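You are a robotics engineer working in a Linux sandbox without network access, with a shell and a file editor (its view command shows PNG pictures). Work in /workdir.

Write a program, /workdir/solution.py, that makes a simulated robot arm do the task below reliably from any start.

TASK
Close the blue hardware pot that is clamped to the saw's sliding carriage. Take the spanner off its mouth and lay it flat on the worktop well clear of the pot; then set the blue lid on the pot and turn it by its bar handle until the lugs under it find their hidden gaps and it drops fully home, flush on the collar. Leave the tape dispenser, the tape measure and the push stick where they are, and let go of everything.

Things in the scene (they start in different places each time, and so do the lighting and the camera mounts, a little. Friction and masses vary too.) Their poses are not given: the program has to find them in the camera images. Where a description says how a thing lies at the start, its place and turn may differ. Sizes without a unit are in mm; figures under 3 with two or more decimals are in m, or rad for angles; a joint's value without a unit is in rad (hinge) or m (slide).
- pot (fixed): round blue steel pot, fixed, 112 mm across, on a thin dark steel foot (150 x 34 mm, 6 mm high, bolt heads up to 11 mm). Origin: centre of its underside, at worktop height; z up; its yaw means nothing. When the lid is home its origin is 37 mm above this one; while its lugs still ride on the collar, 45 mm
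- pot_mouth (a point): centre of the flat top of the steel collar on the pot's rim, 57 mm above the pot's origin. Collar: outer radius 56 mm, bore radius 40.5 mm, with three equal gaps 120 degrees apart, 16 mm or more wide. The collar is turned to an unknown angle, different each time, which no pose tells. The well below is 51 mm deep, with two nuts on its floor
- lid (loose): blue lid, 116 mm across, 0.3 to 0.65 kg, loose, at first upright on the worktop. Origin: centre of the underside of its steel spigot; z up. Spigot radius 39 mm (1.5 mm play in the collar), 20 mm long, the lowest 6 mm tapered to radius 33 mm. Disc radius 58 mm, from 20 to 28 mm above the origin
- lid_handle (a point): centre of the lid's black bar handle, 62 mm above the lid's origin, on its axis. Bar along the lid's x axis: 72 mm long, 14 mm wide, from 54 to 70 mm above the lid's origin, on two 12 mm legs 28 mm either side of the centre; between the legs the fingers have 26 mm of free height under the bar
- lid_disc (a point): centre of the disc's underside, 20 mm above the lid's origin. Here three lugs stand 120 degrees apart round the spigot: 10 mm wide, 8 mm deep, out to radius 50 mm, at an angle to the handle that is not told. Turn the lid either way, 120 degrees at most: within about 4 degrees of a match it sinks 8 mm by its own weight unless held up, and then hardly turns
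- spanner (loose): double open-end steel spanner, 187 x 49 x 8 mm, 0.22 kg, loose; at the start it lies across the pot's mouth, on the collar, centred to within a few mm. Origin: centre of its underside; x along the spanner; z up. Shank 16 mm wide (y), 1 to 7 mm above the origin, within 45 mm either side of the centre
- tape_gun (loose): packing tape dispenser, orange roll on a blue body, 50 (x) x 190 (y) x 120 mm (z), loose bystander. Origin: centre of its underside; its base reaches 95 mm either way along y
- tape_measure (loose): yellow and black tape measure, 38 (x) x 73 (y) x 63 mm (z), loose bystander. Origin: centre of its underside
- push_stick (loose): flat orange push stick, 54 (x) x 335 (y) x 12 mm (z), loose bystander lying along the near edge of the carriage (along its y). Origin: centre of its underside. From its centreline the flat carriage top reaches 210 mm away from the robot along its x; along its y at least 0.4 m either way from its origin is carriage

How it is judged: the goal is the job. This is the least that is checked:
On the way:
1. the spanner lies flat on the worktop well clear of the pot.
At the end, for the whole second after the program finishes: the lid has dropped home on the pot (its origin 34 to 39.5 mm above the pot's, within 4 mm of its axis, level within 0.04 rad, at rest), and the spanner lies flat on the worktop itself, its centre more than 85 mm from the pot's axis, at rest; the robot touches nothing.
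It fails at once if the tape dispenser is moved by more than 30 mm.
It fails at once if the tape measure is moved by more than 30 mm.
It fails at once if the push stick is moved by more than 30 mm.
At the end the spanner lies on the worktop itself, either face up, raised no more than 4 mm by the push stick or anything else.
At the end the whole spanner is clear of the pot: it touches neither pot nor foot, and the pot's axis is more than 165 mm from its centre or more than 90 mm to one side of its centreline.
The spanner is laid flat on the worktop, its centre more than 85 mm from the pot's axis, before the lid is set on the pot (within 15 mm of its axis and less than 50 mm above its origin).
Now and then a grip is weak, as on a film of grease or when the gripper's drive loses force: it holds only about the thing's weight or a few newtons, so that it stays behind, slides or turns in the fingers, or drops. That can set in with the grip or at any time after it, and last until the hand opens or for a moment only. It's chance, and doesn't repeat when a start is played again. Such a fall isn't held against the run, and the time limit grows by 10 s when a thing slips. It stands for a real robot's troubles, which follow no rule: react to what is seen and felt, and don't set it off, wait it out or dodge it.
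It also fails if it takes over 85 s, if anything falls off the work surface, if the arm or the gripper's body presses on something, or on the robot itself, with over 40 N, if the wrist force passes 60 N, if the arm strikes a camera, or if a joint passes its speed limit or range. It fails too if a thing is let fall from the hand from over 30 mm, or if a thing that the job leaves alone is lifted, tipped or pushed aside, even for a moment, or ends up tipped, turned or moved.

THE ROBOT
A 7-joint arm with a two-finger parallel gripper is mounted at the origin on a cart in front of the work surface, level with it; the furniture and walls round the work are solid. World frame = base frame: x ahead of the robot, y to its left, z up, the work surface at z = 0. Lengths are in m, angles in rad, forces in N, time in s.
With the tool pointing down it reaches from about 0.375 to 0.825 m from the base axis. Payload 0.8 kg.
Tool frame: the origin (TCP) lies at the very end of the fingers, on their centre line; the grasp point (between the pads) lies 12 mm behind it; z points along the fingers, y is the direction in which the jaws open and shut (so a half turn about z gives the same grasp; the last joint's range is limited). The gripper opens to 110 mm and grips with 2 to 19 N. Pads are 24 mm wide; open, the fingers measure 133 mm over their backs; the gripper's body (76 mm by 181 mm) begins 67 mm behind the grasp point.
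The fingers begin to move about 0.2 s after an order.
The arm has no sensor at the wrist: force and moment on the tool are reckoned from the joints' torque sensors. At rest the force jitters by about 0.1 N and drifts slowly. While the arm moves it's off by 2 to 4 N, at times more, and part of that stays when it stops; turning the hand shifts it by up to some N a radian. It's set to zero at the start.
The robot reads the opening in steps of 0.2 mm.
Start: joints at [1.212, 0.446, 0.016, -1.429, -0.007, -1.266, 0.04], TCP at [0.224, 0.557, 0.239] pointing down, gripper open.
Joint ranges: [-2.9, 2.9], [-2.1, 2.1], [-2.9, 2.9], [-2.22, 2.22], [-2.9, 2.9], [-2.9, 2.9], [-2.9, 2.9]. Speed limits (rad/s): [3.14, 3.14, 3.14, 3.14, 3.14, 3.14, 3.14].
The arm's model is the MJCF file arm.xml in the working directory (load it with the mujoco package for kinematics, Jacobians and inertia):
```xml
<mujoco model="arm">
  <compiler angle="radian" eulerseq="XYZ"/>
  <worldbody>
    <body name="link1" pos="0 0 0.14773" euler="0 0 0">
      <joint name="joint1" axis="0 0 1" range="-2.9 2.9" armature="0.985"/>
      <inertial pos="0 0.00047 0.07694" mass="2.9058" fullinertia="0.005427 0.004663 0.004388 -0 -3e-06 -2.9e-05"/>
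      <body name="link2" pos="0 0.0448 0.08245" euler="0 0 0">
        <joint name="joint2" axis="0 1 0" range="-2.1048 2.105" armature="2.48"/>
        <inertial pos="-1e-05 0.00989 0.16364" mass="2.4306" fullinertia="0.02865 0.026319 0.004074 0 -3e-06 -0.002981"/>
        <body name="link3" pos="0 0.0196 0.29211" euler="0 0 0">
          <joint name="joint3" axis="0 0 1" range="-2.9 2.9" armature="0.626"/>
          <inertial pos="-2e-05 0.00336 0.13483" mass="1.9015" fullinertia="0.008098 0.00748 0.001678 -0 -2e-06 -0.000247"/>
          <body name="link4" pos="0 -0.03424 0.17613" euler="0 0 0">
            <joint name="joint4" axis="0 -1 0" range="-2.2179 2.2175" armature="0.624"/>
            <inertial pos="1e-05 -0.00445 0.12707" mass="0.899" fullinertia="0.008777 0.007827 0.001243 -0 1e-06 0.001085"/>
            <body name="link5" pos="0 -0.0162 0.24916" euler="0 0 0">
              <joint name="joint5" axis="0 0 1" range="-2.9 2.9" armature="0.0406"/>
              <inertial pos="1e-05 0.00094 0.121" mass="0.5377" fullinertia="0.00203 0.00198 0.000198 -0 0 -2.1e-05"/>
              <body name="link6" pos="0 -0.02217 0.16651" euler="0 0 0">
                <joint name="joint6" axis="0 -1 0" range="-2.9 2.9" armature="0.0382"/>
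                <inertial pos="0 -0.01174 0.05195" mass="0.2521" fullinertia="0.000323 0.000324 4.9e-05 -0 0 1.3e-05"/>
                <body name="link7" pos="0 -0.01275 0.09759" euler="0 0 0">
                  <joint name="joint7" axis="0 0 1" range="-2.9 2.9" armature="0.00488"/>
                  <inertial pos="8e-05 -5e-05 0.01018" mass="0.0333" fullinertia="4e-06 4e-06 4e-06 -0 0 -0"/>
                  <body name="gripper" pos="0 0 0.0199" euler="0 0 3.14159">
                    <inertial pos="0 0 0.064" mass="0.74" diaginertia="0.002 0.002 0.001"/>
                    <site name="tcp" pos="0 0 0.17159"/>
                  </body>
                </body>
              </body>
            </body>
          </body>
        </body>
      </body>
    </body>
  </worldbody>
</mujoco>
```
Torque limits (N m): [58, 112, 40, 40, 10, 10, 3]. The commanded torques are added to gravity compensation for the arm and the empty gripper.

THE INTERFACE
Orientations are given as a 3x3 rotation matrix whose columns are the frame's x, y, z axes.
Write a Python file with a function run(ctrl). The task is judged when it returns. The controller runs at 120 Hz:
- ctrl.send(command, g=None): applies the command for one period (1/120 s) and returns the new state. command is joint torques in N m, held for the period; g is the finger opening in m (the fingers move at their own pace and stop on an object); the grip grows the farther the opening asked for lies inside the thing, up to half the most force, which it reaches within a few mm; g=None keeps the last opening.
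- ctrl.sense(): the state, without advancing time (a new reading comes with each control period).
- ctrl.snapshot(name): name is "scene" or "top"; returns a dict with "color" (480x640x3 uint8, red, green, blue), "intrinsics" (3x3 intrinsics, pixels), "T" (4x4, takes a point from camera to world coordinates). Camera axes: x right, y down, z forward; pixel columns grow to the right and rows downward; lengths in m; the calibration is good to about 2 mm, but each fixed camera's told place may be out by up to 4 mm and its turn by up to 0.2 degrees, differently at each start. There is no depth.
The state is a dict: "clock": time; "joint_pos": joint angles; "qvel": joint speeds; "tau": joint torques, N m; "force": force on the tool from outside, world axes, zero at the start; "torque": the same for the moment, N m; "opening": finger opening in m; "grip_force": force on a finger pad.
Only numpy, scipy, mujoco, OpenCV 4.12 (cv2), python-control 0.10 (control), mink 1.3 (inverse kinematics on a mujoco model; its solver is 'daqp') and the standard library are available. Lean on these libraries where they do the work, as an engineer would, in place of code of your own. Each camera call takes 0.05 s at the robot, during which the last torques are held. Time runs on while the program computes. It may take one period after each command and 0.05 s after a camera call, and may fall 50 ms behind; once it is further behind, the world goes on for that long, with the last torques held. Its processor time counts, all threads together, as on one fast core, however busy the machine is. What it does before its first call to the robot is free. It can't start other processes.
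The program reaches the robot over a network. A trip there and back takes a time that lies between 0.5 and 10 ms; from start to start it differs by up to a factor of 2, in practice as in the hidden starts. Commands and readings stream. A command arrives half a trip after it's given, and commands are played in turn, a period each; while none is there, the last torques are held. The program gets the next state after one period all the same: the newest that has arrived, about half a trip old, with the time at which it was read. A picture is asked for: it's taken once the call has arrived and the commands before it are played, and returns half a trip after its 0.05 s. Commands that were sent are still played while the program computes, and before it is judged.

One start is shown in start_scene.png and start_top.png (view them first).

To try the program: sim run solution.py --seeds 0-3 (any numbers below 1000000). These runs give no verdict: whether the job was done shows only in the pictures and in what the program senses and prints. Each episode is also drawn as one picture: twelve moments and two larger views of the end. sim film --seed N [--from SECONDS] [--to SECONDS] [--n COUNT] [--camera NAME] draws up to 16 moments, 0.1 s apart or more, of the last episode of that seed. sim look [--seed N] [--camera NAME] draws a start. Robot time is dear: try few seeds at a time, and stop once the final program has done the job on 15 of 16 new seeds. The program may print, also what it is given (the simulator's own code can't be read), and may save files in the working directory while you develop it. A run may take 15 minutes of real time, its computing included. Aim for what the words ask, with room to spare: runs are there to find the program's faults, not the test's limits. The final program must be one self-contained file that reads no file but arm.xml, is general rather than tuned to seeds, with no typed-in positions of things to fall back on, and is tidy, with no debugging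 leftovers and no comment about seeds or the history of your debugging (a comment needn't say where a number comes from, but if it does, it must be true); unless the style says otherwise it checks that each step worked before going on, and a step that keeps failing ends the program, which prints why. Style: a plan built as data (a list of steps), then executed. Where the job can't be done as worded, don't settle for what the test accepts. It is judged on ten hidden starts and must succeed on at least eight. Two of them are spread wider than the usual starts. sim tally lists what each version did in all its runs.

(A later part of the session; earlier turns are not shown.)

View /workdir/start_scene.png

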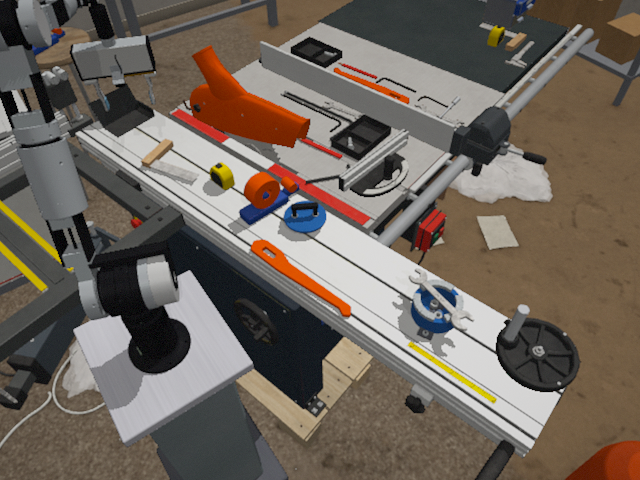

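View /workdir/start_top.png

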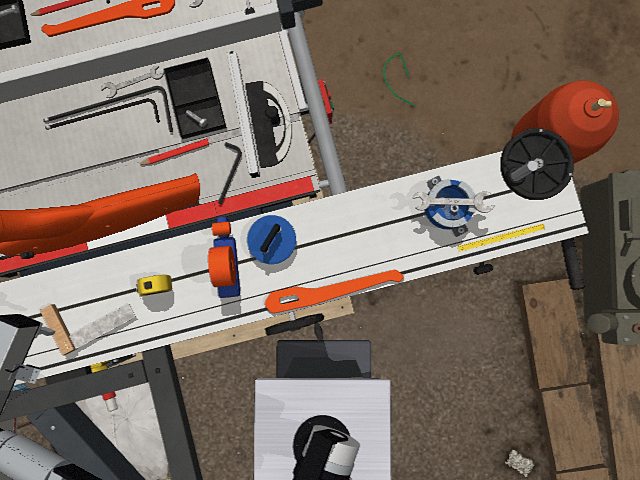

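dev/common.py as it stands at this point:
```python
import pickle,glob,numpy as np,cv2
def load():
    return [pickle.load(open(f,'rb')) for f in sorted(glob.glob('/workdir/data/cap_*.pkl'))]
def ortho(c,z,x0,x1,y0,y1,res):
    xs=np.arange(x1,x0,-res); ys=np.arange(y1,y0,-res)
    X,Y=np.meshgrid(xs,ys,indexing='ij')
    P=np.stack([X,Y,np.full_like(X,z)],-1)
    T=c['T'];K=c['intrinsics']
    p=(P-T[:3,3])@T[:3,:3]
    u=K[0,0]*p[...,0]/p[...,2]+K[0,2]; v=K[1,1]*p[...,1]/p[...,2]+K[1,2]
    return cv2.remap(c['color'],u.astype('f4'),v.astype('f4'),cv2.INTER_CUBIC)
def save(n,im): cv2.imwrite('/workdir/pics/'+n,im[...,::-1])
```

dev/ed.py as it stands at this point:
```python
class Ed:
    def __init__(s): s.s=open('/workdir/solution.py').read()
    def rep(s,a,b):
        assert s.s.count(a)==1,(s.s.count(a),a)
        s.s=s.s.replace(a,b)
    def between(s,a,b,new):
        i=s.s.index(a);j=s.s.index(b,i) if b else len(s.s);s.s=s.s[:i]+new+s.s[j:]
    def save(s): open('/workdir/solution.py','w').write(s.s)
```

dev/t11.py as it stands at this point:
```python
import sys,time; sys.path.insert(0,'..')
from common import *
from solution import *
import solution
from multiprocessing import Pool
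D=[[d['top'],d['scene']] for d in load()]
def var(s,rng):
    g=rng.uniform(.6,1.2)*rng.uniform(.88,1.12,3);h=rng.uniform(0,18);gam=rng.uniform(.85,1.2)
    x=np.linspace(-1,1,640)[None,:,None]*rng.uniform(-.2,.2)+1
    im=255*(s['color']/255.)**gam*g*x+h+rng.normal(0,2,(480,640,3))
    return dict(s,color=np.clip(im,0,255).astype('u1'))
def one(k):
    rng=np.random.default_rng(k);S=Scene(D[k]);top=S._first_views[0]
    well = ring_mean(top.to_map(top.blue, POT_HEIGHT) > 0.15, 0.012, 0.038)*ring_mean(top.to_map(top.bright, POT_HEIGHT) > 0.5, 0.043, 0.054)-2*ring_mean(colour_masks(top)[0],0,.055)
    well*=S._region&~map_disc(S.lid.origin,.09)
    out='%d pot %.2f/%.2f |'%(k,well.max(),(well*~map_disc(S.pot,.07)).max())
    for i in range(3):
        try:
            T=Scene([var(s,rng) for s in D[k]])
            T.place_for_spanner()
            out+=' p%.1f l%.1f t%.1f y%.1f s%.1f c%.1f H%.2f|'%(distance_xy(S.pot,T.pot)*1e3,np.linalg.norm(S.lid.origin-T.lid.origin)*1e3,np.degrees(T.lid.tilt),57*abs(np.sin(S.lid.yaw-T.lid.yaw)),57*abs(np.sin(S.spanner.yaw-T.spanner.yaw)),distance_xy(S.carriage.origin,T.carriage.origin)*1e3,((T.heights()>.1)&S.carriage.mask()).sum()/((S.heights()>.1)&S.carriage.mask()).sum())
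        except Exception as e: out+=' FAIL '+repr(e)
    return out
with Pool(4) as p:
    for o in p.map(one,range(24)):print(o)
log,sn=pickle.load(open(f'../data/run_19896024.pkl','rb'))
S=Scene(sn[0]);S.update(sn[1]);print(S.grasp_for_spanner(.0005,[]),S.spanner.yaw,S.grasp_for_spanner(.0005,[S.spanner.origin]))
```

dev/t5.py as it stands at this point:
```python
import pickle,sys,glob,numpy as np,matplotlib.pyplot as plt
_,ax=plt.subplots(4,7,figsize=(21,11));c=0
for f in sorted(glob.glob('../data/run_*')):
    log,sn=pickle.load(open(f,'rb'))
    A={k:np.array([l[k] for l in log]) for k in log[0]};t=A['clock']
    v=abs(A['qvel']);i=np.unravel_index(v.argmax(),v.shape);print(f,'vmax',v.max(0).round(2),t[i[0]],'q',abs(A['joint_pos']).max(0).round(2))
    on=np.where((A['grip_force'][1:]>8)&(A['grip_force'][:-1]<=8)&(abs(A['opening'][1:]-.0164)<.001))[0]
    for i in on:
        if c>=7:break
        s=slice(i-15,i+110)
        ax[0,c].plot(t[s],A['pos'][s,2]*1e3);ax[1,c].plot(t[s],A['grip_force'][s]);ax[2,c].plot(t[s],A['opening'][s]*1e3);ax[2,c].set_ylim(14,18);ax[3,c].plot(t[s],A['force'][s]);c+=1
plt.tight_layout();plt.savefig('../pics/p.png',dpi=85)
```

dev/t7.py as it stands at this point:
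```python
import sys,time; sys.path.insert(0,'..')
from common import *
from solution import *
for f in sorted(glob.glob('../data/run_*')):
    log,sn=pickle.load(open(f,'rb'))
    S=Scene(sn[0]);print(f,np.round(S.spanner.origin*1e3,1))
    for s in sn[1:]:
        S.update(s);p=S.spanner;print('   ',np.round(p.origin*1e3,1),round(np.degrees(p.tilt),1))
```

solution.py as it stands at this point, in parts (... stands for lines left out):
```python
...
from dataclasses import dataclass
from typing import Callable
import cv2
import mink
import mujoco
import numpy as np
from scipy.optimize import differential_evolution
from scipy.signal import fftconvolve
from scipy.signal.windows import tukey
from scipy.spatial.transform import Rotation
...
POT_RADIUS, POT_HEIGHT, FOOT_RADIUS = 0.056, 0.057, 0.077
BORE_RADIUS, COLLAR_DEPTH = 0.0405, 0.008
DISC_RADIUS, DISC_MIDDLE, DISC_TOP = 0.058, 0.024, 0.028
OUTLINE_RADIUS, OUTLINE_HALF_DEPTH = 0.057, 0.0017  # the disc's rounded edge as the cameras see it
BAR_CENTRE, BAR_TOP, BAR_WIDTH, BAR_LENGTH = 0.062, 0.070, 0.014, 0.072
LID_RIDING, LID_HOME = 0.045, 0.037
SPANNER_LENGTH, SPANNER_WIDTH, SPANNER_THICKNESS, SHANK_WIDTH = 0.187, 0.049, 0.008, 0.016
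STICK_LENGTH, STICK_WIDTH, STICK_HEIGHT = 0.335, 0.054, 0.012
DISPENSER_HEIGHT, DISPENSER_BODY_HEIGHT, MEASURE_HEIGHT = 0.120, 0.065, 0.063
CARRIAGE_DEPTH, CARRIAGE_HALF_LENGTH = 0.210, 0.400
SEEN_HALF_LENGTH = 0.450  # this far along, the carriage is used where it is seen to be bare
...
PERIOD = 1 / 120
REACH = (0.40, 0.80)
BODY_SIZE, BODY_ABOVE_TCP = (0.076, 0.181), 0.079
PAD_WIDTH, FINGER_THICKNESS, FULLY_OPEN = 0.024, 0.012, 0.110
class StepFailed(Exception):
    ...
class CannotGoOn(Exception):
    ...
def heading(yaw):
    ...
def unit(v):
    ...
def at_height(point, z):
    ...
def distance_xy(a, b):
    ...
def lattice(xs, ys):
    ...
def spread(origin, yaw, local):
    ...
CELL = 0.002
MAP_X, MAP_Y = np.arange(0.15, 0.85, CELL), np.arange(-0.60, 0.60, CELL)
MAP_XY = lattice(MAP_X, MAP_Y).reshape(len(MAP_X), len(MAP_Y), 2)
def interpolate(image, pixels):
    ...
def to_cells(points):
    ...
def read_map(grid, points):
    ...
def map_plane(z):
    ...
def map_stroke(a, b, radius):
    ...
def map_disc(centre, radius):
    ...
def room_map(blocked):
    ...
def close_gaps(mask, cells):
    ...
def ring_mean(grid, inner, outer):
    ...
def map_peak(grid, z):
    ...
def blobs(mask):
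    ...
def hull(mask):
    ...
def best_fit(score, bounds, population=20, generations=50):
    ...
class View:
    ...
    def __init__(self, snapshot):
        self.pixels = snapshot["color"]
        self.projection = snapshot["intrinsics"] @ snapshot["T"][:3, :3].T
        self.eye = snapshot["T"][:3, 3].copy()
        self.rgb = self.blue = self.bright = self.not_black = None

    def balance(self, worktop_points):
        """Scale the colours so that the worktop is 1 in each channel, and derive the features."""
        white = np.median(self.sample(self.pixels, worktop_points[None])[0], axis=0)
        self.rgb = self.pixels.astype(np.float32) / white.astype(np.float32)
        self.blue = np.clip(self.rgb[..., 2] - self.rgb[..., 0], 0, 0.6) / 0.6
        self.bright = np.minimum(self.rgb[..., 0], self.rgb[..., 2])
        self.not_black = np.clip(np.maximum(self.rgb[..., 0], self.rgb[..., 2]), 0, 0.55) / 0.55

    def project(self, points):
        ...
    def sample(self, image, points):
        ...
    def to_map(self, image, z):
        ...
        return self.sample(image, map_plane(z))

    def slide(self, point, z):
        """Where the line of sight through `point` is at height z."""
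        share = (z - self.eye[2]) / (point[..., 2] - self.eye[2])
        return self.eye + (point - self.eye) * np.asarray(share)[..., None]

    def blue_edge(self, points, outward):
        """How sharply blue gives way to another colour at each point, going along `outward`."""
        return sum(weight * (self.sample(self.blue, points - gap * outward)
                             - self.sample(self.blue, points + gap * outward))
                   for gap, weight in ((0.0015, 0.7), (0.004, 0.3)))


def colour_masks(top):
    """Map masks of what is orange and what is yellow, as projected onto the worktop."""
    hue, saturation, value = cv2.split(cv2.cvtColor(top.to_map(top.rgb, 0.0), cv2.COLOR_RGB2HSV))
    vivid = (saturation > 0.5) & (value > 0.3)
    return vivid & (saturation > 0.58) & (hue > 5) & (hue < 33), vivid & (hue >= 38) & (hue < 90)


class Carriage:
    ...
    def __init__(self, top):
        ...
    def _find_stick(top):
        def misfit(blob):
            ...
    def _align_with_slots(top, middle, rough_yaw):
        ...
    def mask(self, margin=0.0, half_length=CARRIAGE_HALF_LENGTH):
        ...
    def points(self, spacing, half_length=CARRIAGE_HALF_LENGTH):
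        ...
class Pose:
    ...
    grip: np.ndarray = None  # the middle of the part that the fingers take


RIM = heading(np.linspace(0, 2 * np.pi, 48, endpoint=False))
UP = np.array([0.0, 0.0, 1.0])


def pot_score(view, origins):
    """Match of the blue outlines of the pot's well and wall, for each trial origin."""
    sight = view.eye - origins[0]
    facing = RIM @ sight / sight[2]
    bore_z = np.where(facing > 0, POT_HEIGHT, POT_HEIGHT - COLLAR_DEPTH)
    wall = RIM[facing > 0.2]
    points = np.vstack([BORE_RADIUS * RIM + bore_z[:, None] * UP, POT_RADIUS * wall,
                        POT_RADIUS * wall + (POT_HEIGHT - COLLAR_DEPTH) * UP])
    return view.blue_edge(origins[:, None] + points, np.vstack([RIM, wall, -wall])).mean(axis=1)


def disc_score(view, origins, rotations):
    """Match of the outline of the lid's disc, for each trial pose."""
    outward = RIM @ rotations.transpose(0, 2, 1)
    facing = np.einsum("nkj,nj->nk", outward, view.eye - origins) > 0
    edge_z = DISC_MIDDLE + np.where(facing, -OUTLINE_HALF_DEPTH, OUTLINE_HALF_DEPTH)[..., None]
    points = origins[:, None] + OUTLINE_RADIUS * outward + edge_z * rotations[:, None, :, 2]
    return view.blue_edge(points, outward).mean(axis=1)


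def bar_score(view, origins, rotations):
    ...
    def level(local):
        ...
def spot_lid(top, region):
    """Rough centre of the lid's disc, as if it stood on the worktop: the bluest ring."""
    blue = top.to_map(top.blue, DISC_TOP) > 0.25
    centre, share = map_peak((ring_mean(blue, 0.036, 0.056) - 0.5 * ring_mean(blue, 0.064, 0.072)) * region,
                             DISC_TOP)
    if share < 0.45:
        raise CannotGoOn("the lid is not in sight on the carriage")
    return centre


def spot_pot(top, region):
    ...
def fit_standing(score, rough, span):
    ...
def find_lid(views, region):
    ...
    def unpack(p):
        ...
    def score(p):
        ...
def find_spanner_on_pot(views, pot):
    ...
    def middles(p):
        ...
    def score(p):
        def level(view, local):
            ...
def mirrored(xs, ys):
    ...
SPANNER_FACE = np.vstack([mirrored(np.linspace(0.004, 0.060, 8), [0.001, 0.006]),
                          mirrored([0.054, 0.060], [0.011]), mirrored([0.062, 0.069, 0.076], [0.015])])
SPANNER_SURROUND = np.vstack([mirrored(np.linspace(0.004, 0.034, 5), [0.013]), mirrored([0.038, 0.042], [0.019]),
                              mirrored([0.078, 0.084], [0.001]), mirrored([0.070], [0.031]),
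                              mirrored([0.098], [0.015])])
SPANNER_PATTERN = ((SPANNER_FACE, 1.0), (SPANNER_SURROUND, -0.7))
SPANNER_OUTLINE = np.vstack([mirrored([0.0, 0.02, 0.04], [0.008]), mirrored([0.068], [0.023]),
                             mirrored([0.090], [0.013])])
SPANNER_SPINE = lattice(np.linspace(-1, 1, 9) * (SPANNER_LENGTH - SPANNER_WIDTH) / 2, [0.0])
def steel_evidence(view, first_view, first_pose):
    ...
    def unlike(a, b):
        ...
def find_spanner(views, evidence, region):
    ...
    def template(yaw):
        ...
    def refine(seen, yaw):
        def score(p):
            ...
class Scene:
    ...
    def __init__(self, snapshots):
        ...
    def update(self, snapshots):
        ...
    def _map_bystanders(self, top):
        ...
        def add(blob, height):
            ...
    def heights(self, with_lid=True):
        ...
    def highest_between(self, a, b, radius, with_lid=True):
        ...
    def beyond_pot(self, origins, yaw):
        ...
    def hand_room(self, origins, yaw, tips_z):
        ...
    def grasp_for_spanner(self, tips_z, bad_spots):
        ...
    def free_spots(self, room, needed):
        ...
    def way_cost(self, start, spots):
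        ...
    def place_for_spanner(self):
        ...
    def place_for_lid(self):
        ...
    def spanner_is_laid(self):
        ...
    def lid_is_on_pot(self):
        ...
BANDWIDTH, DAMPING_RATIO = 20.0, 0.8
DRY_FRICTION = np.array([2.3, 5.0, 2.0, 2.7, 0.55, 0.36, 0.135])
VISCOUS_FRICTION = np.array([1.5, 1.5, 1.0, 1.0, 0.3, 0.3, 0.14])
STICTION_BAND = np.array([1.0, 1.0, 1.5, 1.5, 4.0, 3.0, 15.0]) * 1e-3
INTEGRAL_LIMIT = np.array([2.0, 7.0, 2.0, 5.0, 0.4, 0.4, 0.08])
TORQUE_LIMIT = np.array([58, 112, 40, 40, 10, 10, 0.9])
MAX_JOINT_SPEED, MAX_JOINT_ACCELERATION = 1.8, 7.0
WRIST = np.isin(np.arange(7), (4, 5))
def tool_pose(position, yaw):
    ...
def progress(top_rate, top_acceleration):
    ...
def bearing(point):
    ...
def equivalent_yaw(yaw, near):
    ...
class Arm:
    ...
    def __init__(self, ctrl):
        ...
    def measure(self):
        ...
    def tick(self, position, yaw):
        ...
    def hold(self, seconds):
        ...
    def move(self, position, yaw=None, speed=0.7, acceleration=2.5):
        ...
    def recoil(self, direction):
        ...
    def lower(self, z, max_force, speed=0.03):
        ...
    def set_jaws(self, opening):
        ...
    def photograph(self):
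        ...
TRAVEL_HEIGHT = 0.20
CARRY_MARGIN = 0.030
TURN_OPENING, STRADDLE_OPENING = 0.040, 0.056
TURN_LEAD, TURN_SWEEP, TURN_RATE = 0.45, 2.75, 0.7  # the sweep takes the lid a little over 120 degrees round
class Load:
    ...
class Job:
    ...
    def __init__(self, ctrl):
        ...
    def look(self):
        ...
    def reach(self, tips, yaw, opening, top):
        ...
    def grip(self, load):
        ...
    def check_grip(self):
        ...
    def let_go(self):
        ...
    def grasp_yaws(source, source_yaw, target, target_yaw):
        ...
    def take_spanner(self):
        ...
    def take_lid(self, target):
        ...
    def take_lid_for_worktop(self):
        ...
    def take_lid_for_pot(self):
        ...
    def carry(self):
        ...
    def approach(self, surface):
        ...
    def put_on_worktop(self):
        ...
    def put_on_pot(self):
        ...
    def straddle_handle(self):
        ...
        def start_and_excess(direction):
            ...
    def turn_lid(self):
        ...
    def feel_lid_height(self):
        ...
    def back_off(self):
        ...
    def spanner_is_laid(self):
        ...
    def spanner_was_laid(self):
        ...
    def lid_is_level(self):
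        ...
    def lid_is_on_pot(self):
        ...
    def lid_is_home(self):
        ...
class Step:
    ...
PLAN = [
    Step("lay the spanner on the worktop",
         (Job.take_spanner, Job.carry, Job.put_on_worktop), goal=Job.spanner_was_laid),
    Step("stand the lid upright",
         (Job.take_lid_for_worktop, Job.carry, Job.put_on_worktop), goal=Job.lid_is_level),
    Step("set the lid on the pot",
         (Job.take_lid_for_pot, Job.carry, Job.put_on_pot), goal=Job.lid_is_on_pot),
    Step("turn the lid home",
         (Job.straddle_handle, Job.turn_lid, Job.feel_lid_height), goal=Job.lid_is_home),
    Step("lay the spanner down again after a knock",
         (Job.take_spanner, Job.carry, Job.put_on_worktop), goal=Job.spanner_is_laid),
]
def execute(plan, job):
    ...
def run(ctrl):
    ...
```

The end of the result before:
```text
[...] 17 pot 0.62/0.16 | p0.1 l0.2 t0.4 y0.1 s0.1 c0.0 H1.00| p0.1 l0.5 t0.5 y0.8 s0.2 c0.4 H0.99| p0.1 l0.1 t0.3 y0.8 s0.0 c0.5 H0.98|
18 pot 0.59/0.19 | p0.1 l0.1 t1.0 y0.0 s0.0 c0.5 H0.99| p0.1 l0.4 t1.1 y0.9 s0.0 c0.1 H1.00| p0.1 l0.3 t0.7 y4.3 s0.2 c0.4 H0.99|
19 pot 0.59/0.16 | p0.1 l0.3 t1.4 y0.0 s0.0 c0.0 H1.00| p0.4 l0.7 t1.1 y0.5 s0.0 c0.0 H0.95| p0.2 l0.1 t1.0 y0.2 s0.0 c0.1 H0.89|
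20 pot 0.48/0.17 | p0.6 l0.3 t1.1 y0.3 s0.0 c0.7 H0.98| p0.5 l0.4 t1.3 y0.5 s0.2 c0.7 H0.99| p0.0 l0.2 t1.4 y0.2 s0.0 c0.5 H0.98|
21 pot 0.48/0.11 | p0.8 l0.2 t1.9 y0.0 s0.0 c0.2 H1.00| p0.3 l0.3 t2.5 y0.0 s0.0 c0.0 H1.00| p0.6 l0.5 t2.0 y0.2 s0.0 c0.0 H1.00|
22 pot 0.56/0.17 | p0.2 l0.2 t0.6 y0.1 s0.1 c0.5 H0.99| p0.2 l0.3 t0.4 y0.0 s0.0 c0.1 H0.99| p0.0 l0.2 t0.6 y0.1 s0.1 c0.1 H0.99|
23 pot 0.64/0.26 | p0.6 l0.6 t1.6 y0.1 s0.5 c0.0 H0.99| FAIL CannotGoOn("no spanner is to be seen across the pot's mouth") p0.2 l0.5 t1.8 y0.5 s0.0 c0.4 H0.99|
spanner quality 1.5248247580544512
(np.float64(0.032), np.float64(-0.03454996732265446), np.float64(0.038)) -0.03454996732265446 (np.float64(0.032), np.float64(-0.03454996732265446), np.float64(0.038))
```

```bash
cd /workdir/dev; cat > t12.py <<'E'
import sys,time; sys.path.insert(0,'..')
from common import *
from solution import *
import matplotlib.pyplot as plt
exec(open('t11.py').read().split('def one')[0].split('from multiprocessing import Pool')[1])
_,ax=plt.subplots(5,6,figsize=(19,15))
cases=[]
for k,i in((5,-1),(5,0),(16,-1),(16,0),(23,1)):
    rng=np.random.default_rng(k);d=D[k]
    for _ in range(i+1):d=[var(s,rng) for s in D[k]]
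    cases.append(d)
for r,d in enumerate(cases):
    V=[View(s) for s in d];top=V[0]
    palest = top.to_map(top.pixels, 0.0).min(axis=2);top.balance(map_plane(0.0)[palest > np.percentile(palest, 85)][::10])
    c=Carriage(top)
    for v in V:v.balance(c.points(.01))
    reg=c.mask(.06,.45);l=spot_lid(top,reg);p=spot_pot(top,reg&~map_disc(l,.09));print(l,p)
    g=lattice(np.linspace(-.02,.02,41),np.linspace(-.02,.02,41));o=p+np.pad(g,((0,0),(0,1)))
    for j,v in enumerate(V):
        ax[r,3*j].imshow(pot_score(v,o).reshape(41,41));b=(fit_standing(lambda o:pot_score(v,o),p,.02)-p)*1e3+20;ax[r,3*j].plot(b[1],b[0],'r+')
        u,w=v.project((p+.04*UP)[None,None])[0,0]
        for a,im in((ax[r,3*j+1],v.pixels),(ax[r,3*j+2],v.blue)):a.imshow(im);a.set_xlim(u-50,u+50);a.set_ylim(w+50,w-50)
plt.tight_layout();plt.savefig('../pics/p.png',dpi=85)
E
python t12.py
```

View /workdir/pics/p.png

```text
[0.362 0.248 0.028] [ 0.562 -0.3    0.   ]
[0.362 0.248 0.028] [ 0.562 -0.3    0.   ]
[ 0.512 -0.158  0.028] [0.446 0.244 0.   ]
[ 0.512 -0.158  0.028] [0.446 0.244 0.   ]
[0.51  0.02  0.028] [ 0.6   -0.322  0.   ]
```

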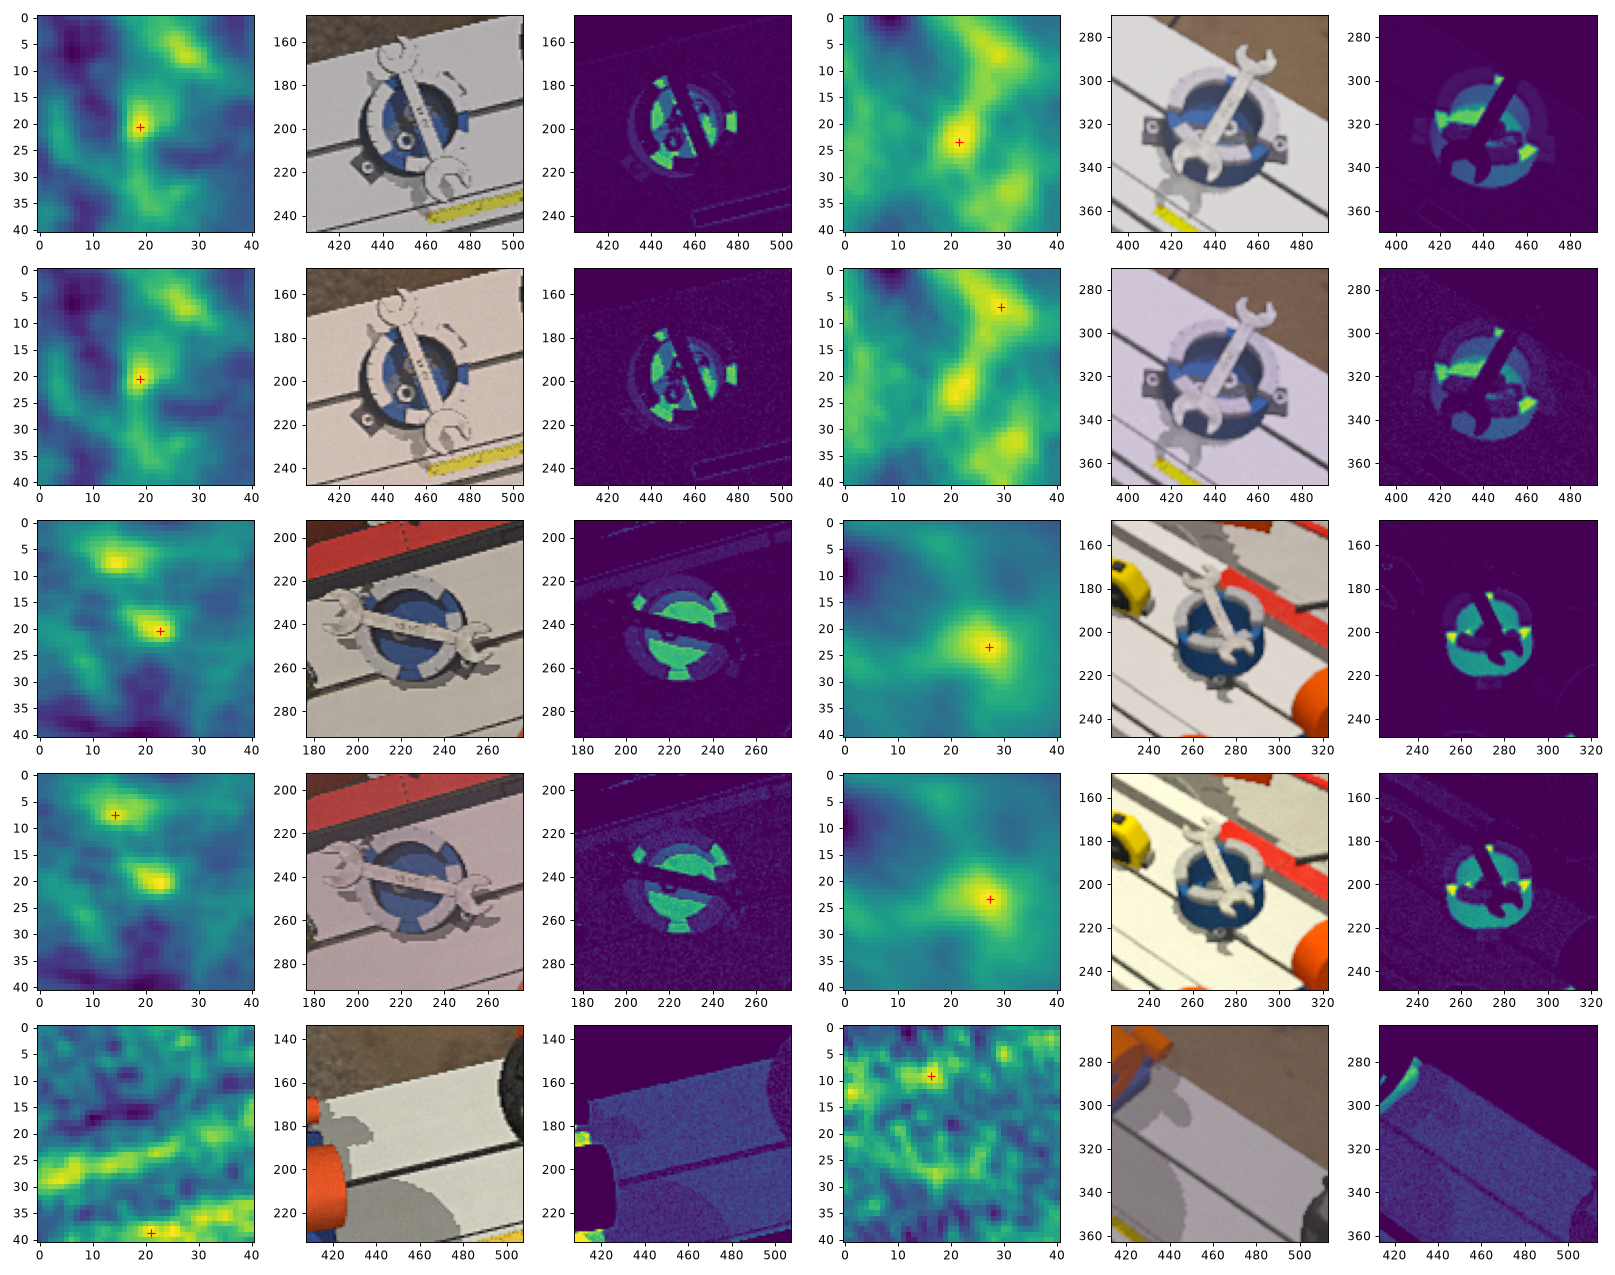

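```bash
cd /workdir/dev; python - <<'E'
from ed import Ed
e=Ed()
e.between("    def blue_edge","def colour_masks",'''    def edge(self, image, points, outward):
        """How sharply the image falls off at each point, going along `outward`."""
        return sum(weight * (self.sample(image, points - gap * outward) - self.sample(image, points + gap * outward))
                   for gap, weight in ((0.0015, 0.7), (0.004, 0.3)))


''')
e.rep("view.blue_edge(points, outward)","view.edge(view.blue, points, outward)")
e.between("def pot_score","def disc_score",'''def pot_score(view, origins):
    """Match of the outlines of the pot's well and wall, for each trial origin.

    They are looked for in the red channel, where the blue parts are dark however they are lit.
    """
    sight = view.eye - origins[0]
    facing = RIM @ sight / sight[2]
    far, near = RIM[facing < -0.4], RIM[facing > 0.2]
    under_collar = (POT_HEIGHT - COLLAR_DEPTH) * UP
    points = np.vstack([BORE_RADIUS * RIM + POT_HEIGHT * UP, BORE_RADIUS * far + under_collar,
                        POT_RADIUS * near + under_collar, POT_RADIUS * near])
    towards_blue = np.vstack([-RIM, -far, near, -near])
    return view.edge(view.red, origins[:, None] + points, towards_blue).mean(axis=1)


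''')
e.rep("self.rgb = self.blue = self.bright","self.rgb = self.red = self.blue = self.bright")
e.rep("        self.blue = np.clip(","        self.red = np.minimum(self.rgb[..., 0], 1.0)\n        self.blue = np.clip(")
e.rep("    well = ring_mean(top.to_map(top.blue, POT_HEIGHT) > 0.15, 0.012, 0.038)\n","    blue = (top.to_map(top.blue, POT_HEIGHT) > 0.1) & (top.to_map(top.red, POT_HEIGHT) < 0.5)\n    well = ring_mean(blue, 0.012, 0.038)\n")
e.rep("    blue = top.to_map(top.blue, DISC_TOP) > 0.25\n","    blue = (top.to_map(top.blue, DISC_TOP) > 0.25) & (top.to_map(top.red, DISC_TOP) < 0.6)\n")
e.save()
s=open('t11.py').read()
s=s.replace("ring_mean(top.to_map(top.blue, POT_HEIGHT) > 0.15, 0.012","ring_mean((top.to_map(top.blue, POT_HEIGHT) > 0.1)&(top.to_map(top.red,.057)<.5), 0.012")
s=s.replace("    for i in range(3):","""    V=S._first_views;g=lattice(np.linspace(-.02,.02,41),np.linspace(-.02,.02,41));o=S.pot+np.pad(g,((0,0),(0,1)))
    P=[]
    for v in V:
        sc=pot_score(v,o);b=sc.argmax();out+=' %.2f/%.2f'%(sc[b],sc[distance_xy(o,o[b])>.007].max());P.append(fit_standing(lambda o:pot_score(v,o),S.pot,.02))
    out+=' d'+str(np.round((P[0]-P[1])[:2]*2e3,1))
    for i in range(3):""").split("log,sn=pickle")[0]
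open('t11.py','w').write(s)
E
OMP_NUM_THREADS=1 python t11.py | grep -v room; cat > t13.py <<'E'
import sys,time; sys.path.insert(0,'..')
from common import *
from solution import *
R=[]
for f in sorted(glob.glob('../data/run_*')):
    log,sn=pickle.load(open(f,'rb'))
    S=Scene(sn[0])
    try:l=find_lid([(lambda v:(setattr(v,'eye',w.eye),v.balance(S.carriage.points(.01)),v)[-1])(View(s)) for s,w in zip(sn[-1],S._first_views)],S._region)
    except CannotGoOn: continue
    if distance_xy(l.origin,S.pot)<.02:R.append((l.origin-S.pot)*1e3)
print(np.round(R,1),np.mean(R,0))
E
python t13.py
```

```text
0 pot 0.50/0.14 | 0.38/0.12 0.23/0.13 d[-0.8 -1.2] p0.1 l0.2 t1.6 y0.1 s0.0 c0.1 H0.99| p0.3 l0.3 t1.2 y0.3 s0.0 c0.1 H0.99| p0.1 l0.2 t1.6 y0.1 s0.0 c0.1 H1.00|
1 pot 0.55/0.15 | 0.43/0.13 0.20/0.13 d[-0.4 -2.1] p0.1 l0.3 t0.2 y0.1 s0.0 c0.0 H1.00| p0.1 l0.2 t0.3 y0.1 s0.0 c0.3 H0.98| p0.0 l0.2 t0.3 y0.0 s0.0 c0.0 H0.99|
2 pot 0.55/0.20 | 0.42/0.14 0.20/0.10 d[-0.2  0.9] p0.1 l0.1 t0.8 y0.2 s0.0 c0.3 H0.99| p0.1 l0.3 t0.7 y0.9 s0.0 c0.3 H0.98| p0.1 l0.2 t0.5 y0.9 s0.1 c0.4 H0.99|
3 pot 0.62/0.13 | 0.45/0.14 0.26/0.13 d[-1.3 -0.3] p0.1 l0.6 t0.8 y0.1 s0.1 c0.0 H1.00| p0.2 l0.4 t0.8 y0.0 s0.0 c0.0 H1.00| p0.2 l0.2 t0.4 y0.1 s0.0 c0.2 H0.99|
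4 pot 0.50/0.11 | 0.51/0.13 0.29/0.15 d[-0.6 -2.2] p0.0 l0.2 t0.5 y2.0 s0.0 c0.2 H0.99| p0.1 l0.3 t0.6 y2.2 s0.0 c0.2 H1.00| p0.1 l0.2 t0.5 y2.0 s0.0 c0.3 H0.99|
5 pot 0.47/0.13 | 0.39/0.14 0.22/0.11 d[-0.8 -0.4] p0.1 l0.2 t1.4 y0.1 s0.0 c0.0 H1.00| p0.0 l0.6 t0.6 y0.6 s0.0 c0.0 H0.99| p0.0 l0.4 t0.7 y0.6 s0.0 c0.0 H1.01|
6 pot 0.59/0.14 | 0.47/0.17 0.17/0.11 d[ 0.8 -1.3] p0.1 l0.3 t0.7 y0.1 s0.3 c0.3 H0.98| p0.1 l0.1 t0.5 y0.1 s0.3 c0.3 H0.99| p0.0 l0.2 t0.1 y0.1 s0.0 c0.0 H1.00|
7 pot 0.44/0.16 | 0.42/0.16 0.19/0.10 d[-0.5 -1.4] p0.1 l0.5 t0.3 y2.8 s0.1 c0.0 H1.00| p0.0 l0.3 t0.7 y1.0 s0.2 c0.3 H1.01| p0.0 l0.4 t0.9 y4.6 s0.1 c0.3 H1.01|
8 pot 0.52/0.13 | 0.49/0.20 0.19/0.12 d[-0.7 -0.2] p0.1 l0.1 t0.6 y0.1 s0.0 c0.5 H0.99| p0.0 l0.1 t0.6 y0.2 s0.0 c0.2 H1.00| p0.0 l0.2 t0.6 y0.0 s0.0 c0.5 H0.99|
9 pot 0.60/0.15 | 0.47/0.16 0.24/0.14 d[ 0.4 -0.4] p0.0 l0.2 t1.0 y0.0 s0.1 c0.0 H1.00| p0.1 l0.1 t1.0 y0.0 s0.1 c0.3 H1.00| p0.0 l0.2 t1.0 y0.2 s0.1 c0.0 H0.99|
10 pot 0.56/0.18 | 0.49/0.19 0.26/0.12 d[-1.5 -0.6] p0.0 l0.2 t1.7 y0.1 s0.0 c0.3 H1.00| p0.0 l0.1 t1.4 y0.1 s0.2 c0.0 H1.00| p0.1 l0.1 t1.3 y0.2 s0.1 c0.4 H1.00|
11 pot 0.54/0.12 | 0.41/0.14 0.17/0.10 d[0.6 1.3] p0.1 l0.2 t0.4 y2.0 s0.2 c0.2 H1.01| p0.1 l0.1 t0.7 y0.1 s0.4 c1.0 H0.91| p0.0 l0.2 t0.3 y2.1 s0.7 c0.3 H0.99|
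12 pot 0.57/0.14 | 0.46/0.15 0.28/0.15 d[-2.2 -2.1] p0.2 l0.2 t1.3 y0.2 s0.0 c0.5 H0.99| p0.4 l0.6 t0.6 y3.5 s0.5 c0.0 H0.99| p0.2 l0.2 t0.6 y1.8 s0.2 c0.0 H0.99|
13 pot 0.37/0.19 | 0.40/0.14 0.24/0.13 d[-1.  -0.5] p0.0 l0.2 t0.5 y0.0 s0.0 c0.7 H1.02| p0.0 l0.2 t0.5 y0.0 s0.0 c0.1 H0.93| p0.1 l0.1 t0.8 y0.0 s0.0 c0.1 H0.93|
14 pot 0.46/0.13 | 0.44/0.13 0.16/0.09 d[-1.6 -1.7] p0.0 l0.1 t1.2 y0.0 s0.4 c0.4 H1.00| p0.1 l0.2 t0.8 y0.0 s0.1 c0.3 H1.00| p0.2 l0.2 t1.2 y0.0 s0.4 c0.4 H1.00|
15 pot 0.45/0.12 | 0.42/0.10 0.26/0.16 d[-4.5 -4.4] p0.2 l0.1 t0.6 y0.0 s0.2 c0.3 H0.96| p0.3 l0.6 t0.3 y1.6 s0.1 c0.3 H0.97| p0.4 l0.1 t0.6 y1.6 s0.1 c0.1 H0.97|
16 pot 0.61/0.11 | 0.41/0.15 0.21/0.13 d[ 0.9 -1.8] p0.3 l0.1 t0.7 y0.2 s0.0 c0.5 H0.89| p0.3 l0.2 t0.7 y0.0 s0.0 c0.0 H1.00| p0.2 l0.1 t0.8 y0.1 s0.0 c0.4 H0.98|
17 pot 0.60/0.15 | 0.40/0.11 0.32/0.17 d[-0.8 -0.7] p0.0 l0.1 t0.4 y0.0 s0.1 c0.0 H1.00| p0.0 l0.2 t0.3 y0.1 s0.3 c0.4 H0.99| p0.1 l0.2 t0.3 y0.0 s0.2 c0.5 H0.98|
18 pot 0.58/0.19 | 0.45/0.18 0.15/0.10 d[-2.1 -3. ] p0.4 l0.0 t0.9 y0.2 s0.2 c0.5 H0.98| p0.3 l0.2 t0.7 y4.0 s0.1 c0.1 H1.00| p0.3 l0.7 t0.6 y4.0 s0.3 c0.4 H0.98|
19 pot 0.57/0.16 | 0.42/0.11 0.23/0.12 d[-1.9 -1.1] p0.1 l0.4 t1.4 y0.2 s0.0 c0.0 H0.98| p0.1 l0.3 t1.1 y0.1 s0.0 c0.0 H0.95| p0.1 l0.0 t1.0 y0.0 s0.0 c0.1 H0.89|
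20 pot 0.49/0.16 | 0.43/0.15 0.22/0.15 d[-0.7 -2.2] p0.3 l0.2 t1.2 y0.3 s0.0 c0.7 H0.98| p0.2 l0.2 t1.2 y0.2 s0.4 c0.7 H0.98| p0.2 l0.1 t1.5 y0.1 s0.0 c0.5 H0.98|
21 pot 0.50/0.14 | 0.33/0.14 0.27/0.13 d[-0.8  1.4] p0.2 l0.3 t1.9 y0.0 s0.1 c0.2 H1.01| p0.0 l0.5 t2.4 y0.2 s0.0 c0.0 H1.00| p0.1 l0.3 t2.1 y0.1 s0.1 c0.0 H1.00|
22 pot 0.56/0.17 | 0.51/0.23 0.21/0.09 d[-0.3 -1.5] p0.0 l0.2 t0.5 y0.0 s0.1 c0.5 H0.99| p0.1 l0.2 t0.5 y0.0 s0.0 c0.1 H0.99| p0.4 l0.3 t0.5 y0.2 s0.2 c0.1 H1.00|
23 pot 0.63/0.19 | 0.48/0.15 0.19/0.12 d[-0.3 -0.7] p0.0 l0.3 t1.6 y0.5 s0.2 c0.0 H0.99| p0.5 l0.4 t2.2 y0.6 s0.2 c0.3 H0.99| p0.0 l0.2 t1.9 y0.8 s0.2 c0.4 H0.98|
[[ 0.3 -0.1 35.7]
 [-0.1 -0.5 35.6]
 [-0.1 -0.8 36.1]
 [-0.2 -0.1 35.8]
 [ 0.3 -0.6 37.7]
 [ 0.  -0.8 35.6]
 [ 0.  -1.2 36.2]
 [-0.  -0.5 35.8]
 [ 0.2 -0.4 36.2]
 [-0.  -0.9 36. ]
 [-0.   1.4 35.2]
 [-0.  -0.6 35.7]] [ 3.29321382e-02 -4.36362957e-01  3.59525013e+01]
```

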